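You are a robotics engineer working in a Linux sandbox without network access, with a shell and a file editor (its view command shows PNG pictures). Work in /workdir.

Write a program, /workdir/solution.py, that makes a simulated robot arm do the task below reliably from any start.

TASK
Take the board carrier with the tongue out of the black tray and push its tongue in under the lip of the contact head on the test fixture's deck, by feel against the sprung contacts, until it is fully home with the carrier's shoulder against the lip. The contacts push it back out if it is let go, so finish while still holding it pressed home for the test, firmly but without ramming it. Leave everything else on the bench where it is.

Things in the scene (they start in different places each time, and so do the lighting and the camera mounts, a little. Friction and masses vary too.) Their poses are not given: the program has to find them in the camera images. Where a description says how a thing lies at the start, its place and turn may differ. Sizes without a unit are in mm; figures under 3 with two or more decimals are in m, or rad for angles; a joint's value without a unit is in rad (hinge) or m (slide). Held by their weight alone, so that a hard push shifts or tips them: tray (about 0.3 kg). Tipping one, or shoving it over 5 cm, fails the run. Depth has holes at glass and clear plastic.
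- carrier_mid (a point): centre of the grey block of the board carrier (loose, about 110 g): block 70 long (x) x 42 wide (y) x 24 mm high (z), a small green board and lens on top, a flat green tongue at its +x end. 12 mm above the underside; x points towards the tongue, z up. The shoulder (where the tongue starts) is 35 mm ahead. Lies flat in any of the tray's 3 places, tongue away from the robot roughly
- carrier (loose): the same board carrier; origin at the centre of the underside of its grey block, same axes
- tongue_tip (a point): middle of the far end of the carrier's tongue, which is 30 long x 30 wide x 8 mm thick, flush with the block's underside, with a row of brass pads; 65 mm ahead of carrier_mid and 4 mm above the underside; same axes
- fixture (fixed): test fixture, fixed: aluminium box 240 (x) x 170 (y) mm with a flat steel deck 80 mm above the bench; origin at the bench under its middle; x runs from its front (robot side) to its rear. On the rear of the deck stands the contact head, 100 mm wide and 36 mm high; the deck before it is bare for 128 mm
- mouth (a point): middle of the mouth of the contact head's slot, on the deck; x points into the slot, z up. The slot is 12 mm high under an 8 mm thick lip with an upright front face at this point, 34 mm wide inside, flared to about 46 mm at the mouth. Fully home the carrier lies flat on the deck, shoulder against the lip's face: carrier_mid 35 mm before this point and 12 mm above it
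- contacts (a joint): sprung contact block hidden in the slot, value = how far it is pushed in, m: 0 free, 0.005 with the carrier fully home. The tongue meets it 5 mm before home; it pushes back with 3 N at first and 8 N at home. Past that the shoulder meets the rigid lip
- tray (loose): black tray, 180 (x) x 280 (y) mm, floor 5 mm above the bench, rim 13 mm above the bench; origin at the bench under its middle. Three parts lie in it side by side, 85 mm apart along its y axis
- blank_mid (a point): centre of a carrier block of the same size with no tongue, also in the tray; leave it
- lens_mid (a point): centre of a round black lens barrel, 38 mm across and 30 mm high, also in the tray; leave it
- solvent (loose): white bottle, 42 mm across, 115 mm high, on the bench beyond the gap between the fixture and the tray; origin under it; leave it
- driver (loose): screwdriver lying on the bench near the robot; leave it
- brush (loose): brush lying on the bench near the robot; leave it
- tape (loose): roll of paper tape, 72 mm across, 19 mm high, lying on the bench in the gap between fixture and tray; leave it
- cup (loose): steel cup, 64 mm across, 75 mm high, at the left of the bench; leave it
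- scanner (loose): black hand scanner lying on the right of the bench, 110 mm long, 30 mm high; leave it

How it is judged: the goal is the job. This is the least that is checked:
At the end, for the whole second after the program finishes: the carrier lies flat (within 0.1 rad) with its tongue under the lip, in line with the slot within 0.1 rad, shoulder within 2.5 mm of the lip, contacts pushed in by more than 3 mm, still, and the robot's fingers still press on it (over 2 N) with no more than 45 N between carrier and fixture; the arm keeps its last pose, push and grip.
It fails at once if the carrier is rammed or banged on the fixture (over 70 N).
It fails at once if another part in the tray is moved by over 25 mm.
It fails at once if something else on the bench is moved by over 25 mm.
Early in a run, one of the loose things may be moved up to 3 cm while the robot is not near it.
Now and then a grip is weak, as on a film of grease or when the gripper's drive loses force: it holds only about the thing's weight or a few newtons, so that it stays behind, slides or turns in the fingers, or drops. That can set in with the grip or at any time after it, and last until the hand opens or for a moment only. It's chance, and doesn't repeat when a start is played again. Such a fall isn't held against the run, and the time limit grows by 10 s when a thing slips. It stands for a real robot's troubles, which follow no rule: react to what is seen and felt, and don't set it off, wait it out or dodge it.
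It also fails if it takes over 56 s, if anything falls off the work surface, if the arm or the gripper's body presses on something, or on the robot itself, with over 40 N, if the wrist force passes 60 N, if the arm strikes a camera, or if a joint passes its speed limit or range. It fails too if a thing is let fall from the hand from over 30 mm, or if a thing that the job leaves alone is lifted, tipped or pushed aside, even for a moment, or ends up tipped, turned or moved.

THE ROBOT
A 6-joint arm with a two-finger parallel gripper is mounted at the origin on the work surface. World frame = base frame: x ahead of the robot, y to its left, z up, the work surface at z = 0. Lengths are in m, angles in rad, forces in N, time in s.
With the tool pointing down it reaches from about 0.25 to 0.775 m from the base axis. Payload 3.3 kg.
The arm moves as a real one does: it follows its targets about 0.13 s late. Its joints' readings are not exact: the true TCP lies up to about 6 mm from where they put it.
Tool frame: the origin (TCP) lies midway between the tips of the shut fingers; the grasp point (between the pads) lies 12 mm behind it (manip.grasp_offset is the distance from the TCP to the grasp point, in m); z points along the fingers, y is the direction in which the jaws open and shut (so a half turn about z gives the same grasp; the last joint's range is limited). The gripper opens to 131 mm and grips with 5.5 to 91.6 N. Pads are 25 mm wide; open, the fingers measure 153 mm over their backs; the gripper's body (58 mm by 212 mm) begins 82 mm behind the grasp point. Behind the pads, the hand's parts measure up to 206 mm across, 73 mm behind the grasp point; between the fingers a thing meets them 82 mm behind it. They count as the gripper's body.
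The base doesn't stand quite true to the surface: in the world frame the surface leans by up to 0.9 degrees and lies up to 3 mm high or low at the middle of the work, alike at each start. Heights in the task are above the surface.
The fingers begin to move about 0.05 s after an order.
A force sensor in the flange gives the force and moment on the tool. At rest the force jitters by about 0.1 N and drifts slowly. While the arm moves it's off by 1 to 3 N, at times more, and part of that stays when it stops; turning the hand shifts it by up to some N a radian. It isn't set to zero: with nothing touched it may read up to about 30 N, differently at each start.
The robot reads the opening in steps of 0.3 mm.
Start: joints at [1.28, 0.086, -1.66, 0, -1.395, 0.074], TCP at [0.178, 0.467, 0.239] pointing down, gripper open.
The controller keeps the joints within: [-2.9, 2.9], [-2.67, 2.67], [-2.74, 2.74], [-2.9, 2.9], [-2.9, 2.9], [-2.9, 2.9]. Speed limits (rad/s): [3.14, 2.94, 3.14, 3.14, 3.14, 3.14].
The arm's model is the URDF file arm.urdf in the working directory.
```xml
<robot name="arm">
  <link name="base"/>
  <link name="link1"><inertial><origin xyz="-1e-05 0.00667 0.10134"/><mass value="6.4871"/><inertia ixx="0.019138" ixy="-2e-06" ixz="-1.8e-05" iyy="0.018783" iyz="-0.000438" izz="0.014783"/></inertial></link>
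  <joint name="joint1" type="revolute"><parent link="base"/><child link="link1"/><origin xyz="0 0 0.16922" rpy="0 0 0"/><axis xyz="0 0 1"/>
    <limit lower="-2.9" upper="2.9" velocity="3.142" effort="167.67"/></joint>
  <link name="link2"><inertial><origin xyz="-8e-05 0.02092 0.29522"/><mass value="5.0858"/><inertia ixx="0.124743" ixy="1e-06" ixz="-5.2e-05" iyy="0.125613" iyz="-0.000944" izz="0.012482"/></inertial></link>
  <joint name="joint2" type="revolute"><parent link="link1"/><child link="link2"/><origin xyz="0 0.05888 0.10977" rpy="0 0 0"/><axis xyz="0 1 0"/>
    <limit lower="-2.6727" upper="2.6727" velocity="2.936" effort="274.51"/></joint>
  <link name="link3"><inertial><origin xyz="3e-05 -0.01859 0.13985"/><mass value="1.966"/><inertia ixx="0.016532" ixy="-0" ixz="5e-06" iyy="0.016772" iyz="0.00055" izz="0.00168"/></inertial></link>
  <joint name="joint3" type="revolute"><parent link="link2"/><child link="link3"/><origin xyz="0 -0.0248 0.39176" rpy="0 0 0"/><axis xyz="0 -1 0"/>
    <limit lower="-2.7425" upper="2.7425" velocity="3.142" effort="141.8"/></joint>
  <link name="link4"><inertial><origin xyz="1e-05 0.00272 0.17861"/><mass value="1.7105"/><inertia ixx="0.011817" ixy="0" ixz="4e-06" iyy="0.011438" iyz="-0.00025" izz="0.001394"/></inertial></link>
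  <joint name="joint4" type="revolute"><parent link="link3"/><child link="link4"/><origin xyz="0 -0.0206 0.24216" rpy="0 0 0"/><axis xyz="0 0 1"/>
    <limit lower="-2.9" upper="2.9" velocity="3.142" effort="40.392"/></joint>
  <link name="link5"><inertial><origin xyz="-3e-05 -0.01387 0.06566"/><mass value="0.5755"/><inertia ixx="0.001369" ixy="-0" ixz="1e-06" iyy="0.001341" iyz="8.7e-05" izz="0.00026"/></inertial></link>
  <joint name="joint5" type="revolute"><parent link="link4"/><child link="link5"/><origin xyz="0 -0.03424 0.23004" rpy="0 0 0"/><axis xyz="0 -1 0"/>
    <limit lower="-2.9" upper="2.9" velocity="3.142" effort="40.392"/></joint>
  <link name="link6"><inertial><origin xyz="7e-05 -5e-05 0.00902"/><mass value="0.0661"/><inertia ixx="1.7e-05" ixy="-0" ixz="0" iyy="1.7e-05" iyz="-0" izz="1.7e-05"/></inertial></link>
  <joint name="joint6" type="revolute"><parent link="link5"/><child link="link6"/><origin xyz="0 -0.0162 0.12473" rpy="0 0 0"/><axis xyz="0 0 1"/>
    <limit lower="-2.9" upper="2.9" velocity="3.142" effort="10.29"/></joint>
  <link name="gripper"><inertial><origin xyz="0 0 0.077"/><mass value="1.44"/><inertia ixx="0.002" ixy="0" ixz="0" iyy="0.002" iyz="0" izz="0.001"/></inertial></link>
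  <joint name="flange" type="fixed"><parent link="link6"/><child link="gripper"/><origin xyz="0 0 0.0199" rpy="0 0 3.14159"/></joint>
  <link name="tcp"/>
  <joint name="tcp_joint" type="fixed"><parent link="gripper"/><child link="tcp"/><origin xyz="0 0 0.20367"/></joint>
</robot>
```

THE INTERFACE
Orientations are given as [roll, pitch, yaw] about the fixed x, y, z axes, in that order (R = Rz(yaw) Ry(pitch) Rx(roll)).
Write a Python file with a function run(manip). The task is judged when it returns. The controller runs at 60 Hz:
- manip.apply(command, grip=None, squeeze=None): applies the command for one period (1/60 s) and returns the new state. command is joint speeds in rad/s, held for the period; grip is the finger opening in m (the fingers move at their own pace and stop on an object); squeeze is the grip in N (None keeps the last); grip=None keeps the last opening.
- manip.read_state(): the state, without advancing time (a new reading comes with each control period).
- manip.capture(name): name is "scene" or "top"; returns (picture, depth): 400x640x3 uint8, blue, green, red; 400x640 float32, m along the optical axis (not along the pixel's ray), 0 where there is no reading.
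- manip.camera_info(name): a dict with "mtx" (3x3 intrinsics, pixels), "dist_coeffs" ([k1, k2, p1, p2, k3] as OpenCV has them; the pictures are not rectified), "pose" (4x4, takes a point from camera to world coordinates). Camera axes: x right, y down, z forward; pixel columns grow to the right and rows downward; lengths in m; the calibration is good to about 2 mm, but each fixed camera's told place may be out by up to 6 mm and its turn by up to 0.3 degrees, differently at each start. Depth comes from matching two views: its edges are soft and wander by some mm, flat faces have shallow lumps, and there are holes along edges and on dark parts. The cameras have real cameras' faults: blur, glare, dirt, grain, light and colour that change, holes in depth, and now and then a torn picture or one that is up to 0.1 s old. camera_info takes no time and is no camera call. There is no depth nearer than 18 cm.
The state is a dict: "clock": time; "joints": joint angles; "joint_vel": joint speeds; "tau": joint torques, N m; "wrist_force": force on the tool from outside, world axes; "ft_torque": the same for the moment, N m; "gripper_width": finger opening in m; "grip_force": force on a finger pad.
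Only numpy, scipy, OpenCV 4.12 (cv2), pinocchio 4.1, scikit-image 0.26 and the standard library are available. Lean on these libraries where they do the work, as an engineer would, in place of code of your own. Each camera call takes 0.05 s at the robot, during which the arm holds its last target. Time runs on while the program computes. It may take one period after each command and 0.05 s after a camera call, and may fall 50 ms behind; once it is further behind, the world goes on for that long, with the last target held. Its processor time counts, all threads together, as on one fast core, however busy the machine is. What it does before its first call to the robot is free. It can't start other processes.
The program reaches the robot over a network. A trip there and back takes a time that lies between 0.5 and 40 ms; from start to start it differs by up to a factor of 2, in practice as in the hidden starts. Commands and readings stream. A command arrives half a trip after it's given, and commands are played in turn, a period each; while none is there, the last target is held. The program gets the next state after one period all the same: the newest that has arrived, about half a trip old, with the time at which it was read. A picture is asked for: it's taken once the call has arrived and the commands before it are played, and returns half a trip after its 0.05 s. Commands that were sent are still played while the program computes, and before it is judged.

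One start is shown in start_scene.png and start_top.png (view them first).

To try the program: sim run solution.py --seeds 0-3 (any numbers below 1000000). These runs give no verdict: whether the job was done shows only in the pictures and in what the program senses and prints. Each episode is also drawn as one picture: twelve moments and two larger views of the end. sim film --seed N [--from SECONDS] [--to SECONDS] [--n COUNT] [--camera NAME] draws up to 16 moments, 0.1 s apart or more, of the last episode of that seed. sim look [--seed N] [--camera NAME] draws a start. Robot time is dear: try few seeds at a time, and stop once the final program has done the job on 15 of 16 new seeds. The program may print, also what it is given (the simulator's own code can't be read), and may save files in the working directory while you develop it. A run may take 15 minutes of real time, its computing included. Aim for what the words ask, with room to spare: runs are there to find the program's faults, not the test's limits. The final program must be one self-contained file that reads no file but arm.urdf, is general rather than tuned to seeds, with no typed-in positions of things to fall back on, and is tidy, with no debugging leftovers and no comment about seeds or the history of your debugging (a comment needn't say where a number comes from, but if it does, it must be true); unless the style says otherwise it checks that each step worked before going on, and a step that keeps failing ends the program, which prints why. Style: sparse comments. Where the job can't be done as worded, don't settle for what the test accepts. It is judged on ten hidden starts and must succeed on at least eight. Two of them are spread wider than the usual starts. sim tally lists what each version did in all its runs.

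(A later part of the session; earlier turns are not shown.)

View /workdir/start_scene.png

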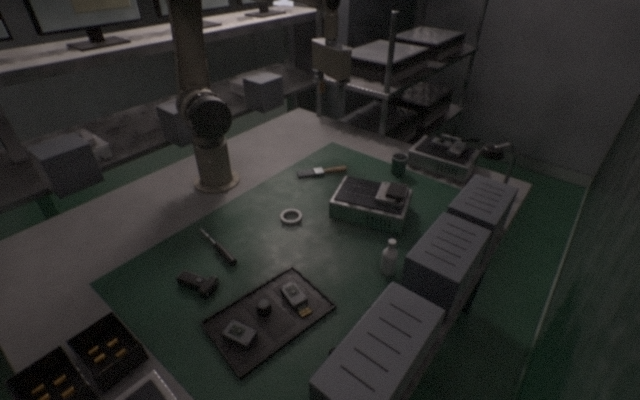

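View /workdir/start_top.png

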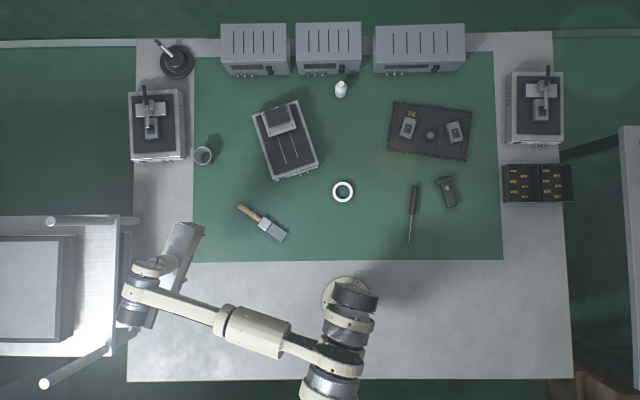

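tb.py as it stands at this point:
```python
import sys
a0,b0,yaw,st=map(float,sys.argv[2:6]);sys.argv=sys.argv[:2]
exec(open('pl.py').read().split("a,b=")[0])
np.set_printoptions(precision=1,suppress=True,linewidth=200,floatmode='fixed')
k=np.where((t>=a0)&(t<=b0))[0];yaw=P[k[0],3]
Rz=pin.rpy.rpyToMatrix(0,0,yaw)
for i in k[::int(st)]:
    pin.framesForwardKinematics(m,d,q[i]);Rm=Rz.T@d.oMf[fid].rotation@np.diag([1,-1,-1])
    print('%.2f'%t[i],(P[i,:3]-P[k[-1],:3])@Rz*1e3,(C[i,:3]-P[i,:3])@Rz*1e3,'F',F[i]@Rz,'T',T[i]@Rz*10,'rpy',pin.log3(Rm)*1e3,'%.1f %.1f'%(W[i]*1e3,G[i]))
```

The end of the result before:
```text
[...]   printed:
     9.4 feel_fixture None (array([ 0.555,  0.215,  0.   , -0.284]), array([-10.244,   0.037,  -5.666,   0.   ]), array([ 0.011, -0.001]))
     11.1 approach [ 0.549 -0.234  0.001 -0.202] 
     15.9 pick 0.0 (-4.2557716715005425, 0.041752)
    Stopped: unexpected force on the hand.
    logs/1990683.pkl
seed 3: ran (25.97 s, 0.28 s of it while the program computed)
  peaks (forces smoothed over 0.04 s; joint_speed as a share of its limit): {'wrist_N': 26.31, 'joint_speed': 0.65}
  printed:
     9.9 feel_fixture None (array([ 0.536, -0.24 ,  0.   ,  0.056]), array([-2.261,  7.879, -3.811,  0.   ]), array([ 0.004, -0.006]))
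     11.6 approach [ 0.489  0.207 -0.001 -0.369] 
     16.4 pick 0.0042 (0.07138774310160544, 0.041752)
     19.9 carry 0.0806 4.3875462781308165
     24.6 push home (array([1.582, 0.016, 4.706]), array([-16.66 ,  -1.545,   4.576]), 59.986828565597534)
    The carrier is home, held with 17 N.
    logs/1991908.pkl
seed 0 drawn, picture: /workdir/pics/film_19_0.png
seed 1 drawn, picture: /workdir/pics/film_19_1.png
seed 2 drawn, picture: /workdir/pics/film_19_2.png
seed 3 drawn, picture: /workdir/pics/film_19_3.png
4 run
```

```bash
cd /workdir; python3 tb.py logs/1991115.pkl 15 19 0 3;  python3 tb.py logs/1991395.pkl 15.5 19 0 4
```

View /workdir/pics/film_19_1.png

```text
15.00 [   3.6 -432.8  -91.6] [-0.3  0.3 -2.3] F [ 3.8 -4.1 -0.2] T [-1.4 -0.4 -0.1] rpy [-0.4 -0.8 -0.0] 59.9 0.0
15.05 [   3.6 -432.8  -92.0] [-0.2  0.1 -1.2] F [ 0.9 -1.3 23.7] T [ 7.5  6.5 -0.2] rpy [-0.4 -0.7  0.0] 59.9 11.9
15.10 [   3.6 -432.8  -92.0] [ 0.0 -0.0  0.2] F [ 1.1 -0.9 23.5] T [ 7.3  6.7 -0.2] rpy [-0.4 -0.7  0.0] 59.9 11.7
15.15 [   3.6 -432.8  -92.0] [0.0 0.0 1.4] F [ 0.5 -1.1 23.4] T [ 7.4  6.6 -0.1] rpy [-0.4 -0.7  0.0] 59.9 11.7
15.20 [   3.6 -432.8  -92.0] [0.0 0.0 3.2] F [ 0.5 -1.3 23.4] T [ 7.4  6.7 -0.1] rpy [-0.4 -0.7  0.0] 59.9 11.7
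15.25 [   3.6 -432.8  -92.0] [ 0.0 -0.0  4.0] F [ 0.9 -1.1 22.1] T [ 7.0  6.4 -0.1] rpy [-0.4 -0.7  0.0] 59.9 11.0
15.30 [   3.5 -432.8  -91.9] [ 0.0 -0.0  4.0] F [ 3.7 -3.5  9.7] T [ 1.8  0.7 -0.0] rpy [-0.4 -0.7  0.0] 59.9 4.9
15.35 [   3.5 -432.8  -91.9] [ 0.0 -0.0  4.0] F [ 4.9 -4.4  7.7] T [-0.1 -2.1 -0.2] rpy [-0.4 -0.7  0.0] 59.9 3.7
15.40 [   3.5 -432.8  -91.9] [ 0.0 -0.0  4.0] F [ 5.4 -4.5  7.1] T [-0.7 -3.4 -0.3] rpy [-0.4 -0.7  0.0] 59.9 3.5
15.45 [   3.5 -432.8  -91.9] [ 0.0 -0.0  4.0] F [ 5.9 -4.5  6.9] T [-1.2 -4.0 -0.3] rpy [-0.3 -0.7  0.0] 59.9 3.4
15.50 [   3.5 -432.8  -91.9] [ 0.0 -0.0  3.9] F [ 6.1 -5.0  6.7] T [-1.4 -4.3 -0.4] rpy [-0.3 -0.7 -0.0] 59.9 3.4
15.55 [   3.5 -432.8  -91.9] [ 0.0 -0.0  4.0] F [ 5.9 -5.0  6.6] T [-1.5 -4.6 -0.3] rpy [-0.3 -0.7  0.0] 59.9 3.4
15.60 [   3.5 -432.8  -91.9] [ 0.0 -0.0  3.9] F [ 5.8 -5.2  7.0] T [-1.5 -4.5 -0.4] rpy [-0.3 -0.7  0.0] 59.9 3.4
15.65 [   3.5 -432.8  -91.9] [ 0.0 -0.0  4.0] F [ 6.1 -5.0  6.7] T [-1.4 -4.6 -0.4] rpy [-0.3 -0.7  0.0] 59.9 3.4
15.70 [   3.5 -432.8  -91.9] [ 0.0 -0.0  4.0] F [ 5.8 -4.8  6.8] T [-1.4 -4.7 -0.4] rpy [-0.3 -0.7  0.0] 59.9 3.4
15.75 [   3.5 -432.8  -91.9] [ 0.0 -0.0  4.0] F [ 6.1 -5.0  6.5] T [-1.6 -4.7 -0.3] rpy [-0.3 -0.7  0.0] 59.9 3.4
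15.80 [   3.5 -432.8  -91.9] [ 0.0 -0.0  4.0] F [ 5.9 -4.8  6.7] T [-1.5 -4.6 -0.4] rpy [-0.3 -0.7  0.0] 59.9 3.4
15.85 [   3.5 -432.8  -91.9] [ 0.0 -0.0  3.9] F [ 6.0 -4.7  6.9] T [-1.5 -4.7 -0.3] rpy [-0.3 -0.7  0.0] 59.9 3.4
15.90 [   3.5 -432.8  -91.9] [ 0.0 -0.0  3.9] F [ 6.1 -4.9  6.6] T [-1.5 -4.6 -0.3] rpy [-0.3 -0.7  0.0] 59.9 3.4
15.95 [   3.5 -432.8  -91.9] [ 0.0 -0.0  4.0] F [ 6.1 -4.7  6.8] T [-1.5 -4.6 -0.4] rpy [-0.3 -0.7  0.0] 59.9 3.4
16.00 [   3.5 -432.8  -91.9] [ 0.0 -0.0  4.0] F [ 6.2 -4.8  6.8] T [-1.4 -4.6 -0.3] rpy [-0.3 -0.7  0.0] 59.9 3.4
16.05 [   3.5 -432.8  -91.9] [ 0.0 -0.0  3.9] F [ 5.8 -4.8  6.6] T [-1.5 -4.6 -0.4] rpy [-0.3 -0.7  0.0] 59.9 3.4
16.10 [   3.3 -432.6  -91.9] [ 0.2 -0.2  4.0] F [ 6.1 -1.4  7.7] T [ 4.7 -3.5 -0.4] rpy [ 0.0 -0.1  0.0] 57.4 3.7
16.15 [   3.1 -432.6  -91.9] [ 0.5 -0.2  4.0] F [ 4.0 -3.6  7.5] T [-0.1 -0.8 -0.3] rpy [0.3 0.7 0.0] 49.1 3.8
16.20 [   3.0 -432.6  -91.9] [ 0.5 -0.3  4.0] F [ 3.9 -3.4  7.4] T [ 0.2 -0.2 -0.4] rpy [0.3 0.7 0.0] 41.8 60.9
16.25 [   3.0 -432.6  -91.9] [ 0.5 -0.3  4.0] F [ 4.1 -2.9  7.9] T [ 1.1 -0.4 -0.5] rpy [ 0.3  0.7 -0.0] 41.8 60.9
16.30 [   3.0 -432.6  -91.9] [ 0.5 -0.3  4.1] F [ 4.1 -3.1  7.8] T [ 0.8 -0.4 -0.4] rpy [0.3 0.7 0.0] 41.8 60.9
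16.35 [   3.1 -432.6  -91.9] [ 0.5 -0.3  6.0] F [ 4.0 -2.8  8.1] T [ 1.0 -0.4 -0.5] rpy [0.3 0.7 0.0] 41.8 60.9
16.40 [   3.0 -432.5  -91.9] [ 0.6 -0.3 11.0] F [ 5.4 -5.0 -0.3] T [-2.7 -3.3 -0.1] rpy [0.4 0.8 0.0] 41.8 60.2
16.45 [   1.9 -432.0  -91.0] [ 1.6 -0.8 18.7] F [ 4.4 -4.7 -2.5] T [-1.8 -1.3 -0.1] rpy [ 1.7  3.5 -0.0] 41.8 59.9
16.50 [   0.1 -431.1  -87.8] [ 3.4 -1.7 27.1] F [ 4.0 -3.7 -3.9] T [-1.3 -0.2 -0.1] rpy [ 4.0  8.0 -0.0] 41.8 59.9
16.55 [  -0.8 -430.7  -80.7] [ 4.3 -2.1 33.5] F [ 2.9 -3.2 -4.4] T [-1.2 -0.0 -0.1] rpy [ 5.2 10.5 -0.0] 41.8 59.9
16.60 [  -0.3 -430.9  -69.9] [ 3.9 -1.9 36.3] F [ 3.3 -4.3 -3.0] T [-1.4 -0.4 -0.1] rpy [ 4.8  9.7 -0.0] 41.8 59.9
16.65 [   0.7 -431.4  -56.7] [ 2.9 -1.4 35.4] F [ 4.3 -4.4 -1.8] T [-1.6 -0.7 -0.1] rpy [ 3.7  7.4 -0.0] 41.8 59.9
16.70 [   1.7 -431.9  -42.7] [ 1.9 -0.9 31.2] F [ 3.4 -2.9 -1.3] T [-1.4 -0.5 -0.1] rpy [ 2.4  4.8 -0.0] 41.8 59.9
16.75 [   2.6 -432.4  -29.4] [ 0.9 -0.5 24.1] F [ 3.7 -3.8  0.1] T [-1.5 -0.5 -0.1] rpy [1.1 2.2 0.0] 41.8 59.9
16.80 [   3.5 -432.8  -18.1] [ 0.1 -0.0 15.7] F [ 4.8 -3.6  0.8] T [-1.6 -0.5 -0.1] rpy [-0.2 -0.4  0.0] 41.8 59.9
16.85 [   4.1 -433.1   -9.8] [-0.5  0.3  7.9] F [ 4.5 -4.3  1.4] T [-1.5 -0.5 -0.0] rpy [-1.2 -2.4  0.0] 41.8 59.9
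16.90 [   4.4 -433.2   -5.0] [-0.8  0.6  3.0] F [ 5.4 -4.2  0.5] T [-1.7 -0.7 -0.1] rpy [-1.6 -3.2  0.0] 41.8 59.9
16.95 [   4.2 -433.1   -3.0] [-0.7  2.0  1.1] F [ 4.4 -4.8 -0.6] T [-1.9 -0.7 -0.1] rpy [-1.4 -2.8 -0.0] 41.8 59.9
17.00 [   3.7 -432.8   -2.9] [-0.2  5.2  0.9] F [ 3.6 -5.0 -1.7] T [-2.1  0.1 -0.1] rpy [-0.6 -1.3 -0.4] 41.8 59.9
17.05 [   4.0 -432.0   -2.6] [-0.5 10.8  0.7] F [ 4.5 -5.7 -1.2] T [-2.6 -0.5 -0.1] rpy [-0.6 -1.1 -3.1] 41.8 59.9
17.10 [   4.5 -429.4   -2.1] [-1.0 17.8  0.2] F [ 5.3 -6.1 -0.6] T [-3.6 -0.9 -0.1] rpy [-0.6 -1.2 -7.3] 41.8 59.9
17.15 [   4.1 -423.6   -2.0] [-0.6 25.4  0.0] F [ 4.1 -5.8 -0.3] T [-3.7 -0.8 -0.2] rpy [  0.3   0.7 -13.4] 41.8 59.9
17.20 [   3.2 -414.5   -2.1] [ 0.2 33.2  0.2] F [ 4.2 -7.4 -1.7] T [-3.6  0.0 -0.1] rpy [  1.5   3.4 -21.6] 41.8 59.9
17.25 [   3.0 -402.4   -2.3] [ 0.4 41.7  0.3] F [ 3.7 -6.9 -0.8] T [-3.8 -0.3 -0.1] rpy [  1.6   4.0 -32.6] 41.8 59.9
17.30 [   3.0 -386.9   -2.3] [ 0.3 50.0  0.4] F [ 2.4 -6.1 -1.4] T [-3.9 -0.5  0.0] rpy [  1.5   4.1 -46.4] 41.8 59.9
17.35 [   3.0 -367.9   -2.3] [ 0.2 57.7  0.3] F [ 4.0 -7.0 -2.4] T [-3.8 -0.5 -0.0] rpy [  1.4   4.3 -62.9] 41.8 59.8
17.40 [   3.0 -345.4   -2.1] [ 0.1 64.6  0.2] F [ 3.0 -6.4 -2.0] T [-3.7 -0.3 -0.1] rpy [  1.2   4.4 -82.0] 41.8 59.9
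17.45 [   3.1 -319.9   -1.9] [-0.0 70.3 -0.0] F [ 3.5 -6.7 -3.1] T [-3.6 -0.3 -0.1] rpy [   1.0    4.4 -103.3] 41.8 59.8
17.50 [   3.1 -291.8   -1.7] [-0.2 74.8 -0.3] F [ 4.4 -5.0 -1.5] T [-3.3 -0.5 -0.0] rpy [   0.7    4.3 -126.6] 41.8 59.8
17.55 [   3.2 -261.6   -1.4] [-0.3 77.7 -0.6] F [ 4.5 -4.1 -3.8] T [-2.8 -0.4 -0.2] rpy [   0.4    4.1 -151.3] 41.8 59.8
17.60 [   3.2 -229.8   -1.1] [-0.4 79.2 -0.8] F [ 4.5 -4.5 -3.8] T [-2.4 -0.4 -0.1] rpy [   0.1    3.8 -177.0] 41.8 59.8
17.65 [   3.2 -197.1   -0.8] [-0.5 79.1 -1.1] F [ 4.9 -3.4 -2.5] T [-2.1 -0.2 -0.1] rpy [  -0.1    3.4 -203.2] 41.8 59.9
17.70 [   3.2 -164.2   -0.6] [-0.6 77.4 -1.3] F [ 1.6 -5.4 -1.4] T [-1.7 -0.3 -0.1] rpy [  -0.3    3.0 -229.4] 41.8 59.8
17.75 [   3.1 -131.7   -0.4] [-0.6 74.2 -1.5] F [ 4.0 -5.3 -1.7] T [-1.3 -0.4 -0.1] rpy [  -0.5    2.7 -255.1] 41.8 59.8
17.80 [   2.5 -100.3   -0.4] [-0.1 69.5 -1.6] F [ 5.3 -5.4  0.2] T [-0.9 -0.6 -0.1] rpy [  -0.6    2.5 -279.8] 41.8 59.8
17.85 [  1.6 -70.6  -0.3] [ 0.8 63.7 -1.7] F [ 5.0 -3.4 -2.0] T [-0.8  0.4 -0.2] rpy [  -0.5    1.6 -303.1] 41.8 59.8
17.90 [  1.6 -43.0   0.0] [ 0.7 56.6 -1.9] F [ 4.1 -2.6 -1.8] T [-0.6  0.4 -0.1] rpy [   0.3   -0.7 -324.6] 41.8 59.8
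17.95 [  2.3 -17.8   0.3] [ 0.0 48.4 -2.2] F [ 4.1 -1.0  0.6] T [-0.2 -0.4 -0.0] rpy [   1.7   -3.4 -343.9] 41.8 59.9
18.00 [0.0 0.0 0.0] [ 2.2 43.9 -1.9] F [-12.1 -48.5  -1.0] T [-107.9   32.9  -29.2] rpy [  -7.4    1.7 -368.2] 43.6 63.3
15.51 [-162.7  513.6  -98.4] [-0.2 -0.4 -2.3] F [-4.9 -0.8  0.4] T [ 0.5  0.5 -0.4] rpy [ 0.8 -0.5  0.0] 59.9 0.0
15.57 [-162.7  513.6  -98.9] [-0.0  0.0  0.1] F [-7.7 -1.6 23.9] T [-8.8  6.0 -1.2] rpy [ 0.6 -0.4  0.0] 59.9 11.9
15.64 [-162.7  513.6  -98.9] [0.0 0.0 0.9] F [-7.8 -1.6 23.7] T [-8.7  5.8 -1.3] rpy [ 0.6 -0.4  0.0] 59.9 11.8
15.71 [-162.7  513.6  -98.9] [0.0 0.0 3.3] F [-8.0 -1.6 23.6] T [-8.6  5.9 -1.3] rpy [ 0.6 -0.4  0.0] 59.9 11.8
15.78 [-162.7  513.6  -98.9] [0.0 0.0 4.1] F [-6.9 -1.6 17.0] T [-6.7  4.6 -1.1] rpy [ 0.6 -0.4  0.0] 59.9 8.7
15.84 [-162.7  513.6  -98.8] [0.0 0.0 3.9] F [-4.9 -0.5  5.0] T [ 0.6 -0.1 -0.2] rpy [ 0.7 -0.4  0.0] 59.9 2.4
15.91 [-162.8  513.6  -98.7] [0.0 0.0 3.9] F [-4.4  0.8  4.4] T [ 2.6 -1.6  0.0] rpy [ 0.6 -0.4  0.0] 59.9 2.2
15.97 [-162.8  513.5  -98.7] [0.1 0.1 3.9] F [-3.7  0.9  3.9] T [ 3.8 -2.8  0.2] rpy [ 0.4 -0.2  0.0] 59.9 1.9
16.04 [-163.4  512.7  -98.6] [0.6 0.9 3.8] F [-5.4 -1.5 -0.3] T [ 0.3  0.5 -0.3] rpy [-1.8  1.3 -0.0] 59.9 0.0
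16.11 [-163.7  512.2  -98.2] [1.0 1.4 3.4] F [-5.2 -2.0  0.2] T [ 0.3  0.6 -0.4] rpy [-3.1  2.2 -0.0] 59.9 0.0
16.18 [-163.7  512.3  -97.6] [0.9 1.3 2.7] F [-5.3 -1.1  0.3] T [ 0.4  0.4 -0.4] rpy [-2.7  1.9  0.0] 59.9 0.0
16.24 [-163.6  512.4  -96.9] [0.9 1.2 2.1] F [-5.3 -0.8  0.5] T [ 0.6  0.5 -0.3] rpy [-2.2  1.6  0.0] 59.9 0.0
16.31 [-163.4  512.6  -96.3] [0.7 1.0 1.4] F [-5.2 -0.8  0.1] T [ 0.4  0.6 -0.3] rpy [-1.6  1.2 -0.0] 59.9 0.0
16.38 [-163.1  513.1  -95.6] [0.4 0.5 0.8] F [-5.0 -1.4  0.6] T [ 0.5  0.5 -0.4] rpy [-0.7  0.5  0.0] 59.9 0.0
16.44 [-162.8  513.5  -95.1] [0.1 0.2 0.3] F [-5.0 -1.1  0.2] T [ 0.5  0.5 -0.3] rpy [-0.0  0.1  0.0] 59.9 0.0
16.51 [-162.7  513.7  -94.9] [-0.0 -0.1  0.0] F [-5.2 -1.5 -0.0] T [ 0.4  0.5 -0.3] rpy [ 0.3 -0.2  0.0] 59.9 0.0
16.57 [-162.6  513.8  -94.7] [-0.1 -0.1 -0.1] F [-4.9 -1.0  0.1] T [ 0.4  0.5 -0.3] rpy [ 0.5 -0.3  0.0] 59.9 0.0
16.64 [-162.6  513.8  -94.6] [-0.1 -0.2 -0.2] F [-4.8 -1.0  0.2] T [ 0.4  0.6 -0.4] rpy [ 0.6 -0.3  0.0] 52.2 0.0
16.71 [-162.6  513.8  -94.6] [-0.1 -0.2 -0.2] F [-5.4 -0.7 -0.7] T [ 0.8  0.7 -0.4] rpy [ 0.5 -0.2  0.0] 41.8 59.9
16.77 [-162.6  513.8  -94.6] [-0.1 -0.2 -0.2] F [-4.9 -1.4 -1.2] T [ 0.4  0.4 -0.4] rpy [ 0.4 -0.2  0.0] 41.8 59.9
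16.84 [-162.6  513.8  -94.6] [-0.1 -0.2  0.9] F [-5.2 -1.3 -1.3] T [ 0.4  0.5 -0.4] rpy [ 0.4 -0.2 -0.0] 41.8 59.9
16.91 [-162.7  513.6  -94.4] [-0.0 -0.0  6.8] F [-4.9 -1.3 -2.4] T [ 0.5  0.5 -0.4] rpy [ 0.1  0.0 -0.0] 41.8 59.9
16.98 [-163.2  513.0  -91.9] [ 0.4  0.6 17.0] F [-5.3 -1.5 -2.8] T [ 0.5  0.5 -0.4] rpy [-1.8  1.3 -0.0] 41.8 59.9
17.04 [-163.7  512.3  -84.6] [ 0.9  1.3 27.5] F [-5.2 -1.3 -4.0] T [ 0.3  0.6 -0.2] rpy [-3.9  2.8 -0.0] 41.8 59.9
17.11 [-163.7  512.2  -71.2] [ 1.0  1.4 33.7] F [-5.2 -1.0 -3.2] T [ 0.3  0.6 -0.3] rpy [-4.4  3.2 -0.0] 41.8 59.9
17.18 [-163.3  512.8  -53.2] [ 0.6  0.9 33.4] F [-4.3  0.0 -2.9] T [ 0.3  0.6 -0.3] rpy [-3.0  2.2 -0.0] 41.8 59.9
17.24 [-162.7  513.7  -33.7] [-0.1 -0.1 26.5] F [-4.6 -1.9 -2.2] T [ 0.3  0.5 -0.3] rpy [-0.2  0.2  0.0] 41.8 59.9
17.31 [-161.9  514.8  -16.3] [-0.8 -1.2 15.3] F [-4.0 -1.1 -1.0] T [ 0.4  0.5 -0.2] rpy [ 3.2 -2.2  0.0] 41.8 59.9
17.38 [-161.4  515.6   -4.2] [-1.4 -2.0  4.3] F [-5.1 -2.0  0.1] T [ 0.5  0.5 -0.3] rpy [ 6.0 -4.1  0.0] 41.8 59.9
17.44 [-161.2  515.7    1.3] [-1.3 -2.6 -1.2] F [-4.9 -0.9  0.7] T [ 0.7  0.4 -0.4] rpy [ 6.7 -4.6  0.0] 41.8 59.9
17.51 [-161.8  515.0    1.8] [ 0.1 -4.6 -1.7] F [-5.1 -1.5 -2.7] T [-0.2  0.9 -0.3] rpy [ 4.6 -3.1  0.0] 41.8 59.9
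17.57 [-162.0  514.6    1.8] [  2.6 -11.3  -1.7] F [-5.5  0.6 -1.1] T [ 2.0  0.8 -0.3] rpy [ 3.9 -2.6  4.1] 41.8 59.9
17.64 [-161.5  511.2    1.2] [  6.1 -20.1  -1.1] F [-6.2  1.2 -1.5] T [ 2.7  1.0 -0.3] rpy [ 1.9 -1.2 12.0] 41.8 59.9
17.71 [-159.9  501.5    0.4] [ 10.4 -28.7  -0.3] F [-5.5  2.5 -2.0] T [ 2.0  1.5 -0.2] rpy [-2.3  1.8 22.6] 41.8 59.9
17.77 [-155.8  487.2   -0.2] [ 14.3 -38.8   0.3] F [-6.5  0.5 -1.4] T [ 2.5  1.3 -0.3] rpy [-4.0  3.3 38.0] 41.8 59.9
17.84 [-149.3  467.7   -0.2] [ 17.6 -49.6   0.3] F [-5.4  2.3 -1.1] T [ 2.7  1.3 -0.4] rpy [-3.8  3.4 59.2] 41.8 59.9
17.91 [-140.7  442.2    0.0] [ 20.5 -59.8   0.1] F [-5.3  2.1 -2.1] T [ 2.6  1.2 -0.3] rpy [-3.5  3.5 86.4] 41.8 59.9
17.98 [-130.3  411.0    0.3] [ 23.1 -68.6  -0.2] F [-5.3  1.1 -0.6] T [ 2.4  1.2 -0.3] rpy [ -3.2   3.7 119.0] 41.8 59.9
18.04 [-118.2  374.8    0.6] [ 25.1 -75.7  -0.5] F [-5.0  2.1 -1.5] T [ 2.0  1.0 -0.3] rpy [ -2.8   3.8 156.4] 41.8 59.9
18.11 [-104.8  334.5    0.9] [ 26.4 -80.7  -0.8] F [-3.5  1.4 -1.2] T [ 1.6  0.8 -0.3] rpy [ -2.2   3.7 197.6] 41.8 59.9
18.18 [-90.5 291.2   1.3] [ 26.9 -83.5  -1.2] F [-4.1  0.1 -0.2] T [ 1.1  0.7 -0.2] rpy [ -1.5   3.4 241.3] 41.8 59.9
18.24 [-75.6 246.3   1.7] [ 26.8 -84.0  -1.6] F [-3.4  0.8  1.1] T [ 0.6  0.5 -0.3] rpy [ -0.9   3.0 286.2] 41.8 59.9
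18.31 [-60.6 201.0   1.9] [ 25.8 -82.0  -1.8] F [-0.6  0.9 -2.1] T [ 1.0 -2.7 -0.3] rpy [ -0.5   2.4 331.0] 41.8 59.9
18.38 [-47.3 156.2   1.9] [ 25.4 -77.2  -1.8] F [-2.4 -3.1 -0.6] T [-0.6  0.6 -0.2] rpy [ -0.1   1.8 374.4] 41.8 59.9
18.44 [-33.3 114.0   2.2] [ 23.0 -70.6  -2.1] F [-3.9 -1.6  0.7] T [-1.0  0.6 -0.3] rpy [  0.0  -1.4 415.4] 41.8 59.9
18.51 [-19.7  75.3   2.6] [ 19.2 -62.2  -2.4] F [-3.9 -2.7 -0.4] T [-1.2 -0.2 -0.3] rpy [ -0.5  -4.5 452.9] 41.8 59.9
18.57 [-8.4 40.7  2.5] [ 15.9 -52.0  -2.4] F [-4.2 -4.0 -0.8] T [-1.6 -0.1 -0.3] rpy [ -1.1  -4.3 486.2] 41.8 59.9
18.64 [-0.2 12.3  1.9] [ 13.6 -41.9  -1.8] F [-29.0  33.9   5.6] T [85.8 55.5 27.9] rpy [  1.0  -1.1 519.4] 42.1 61.2
```

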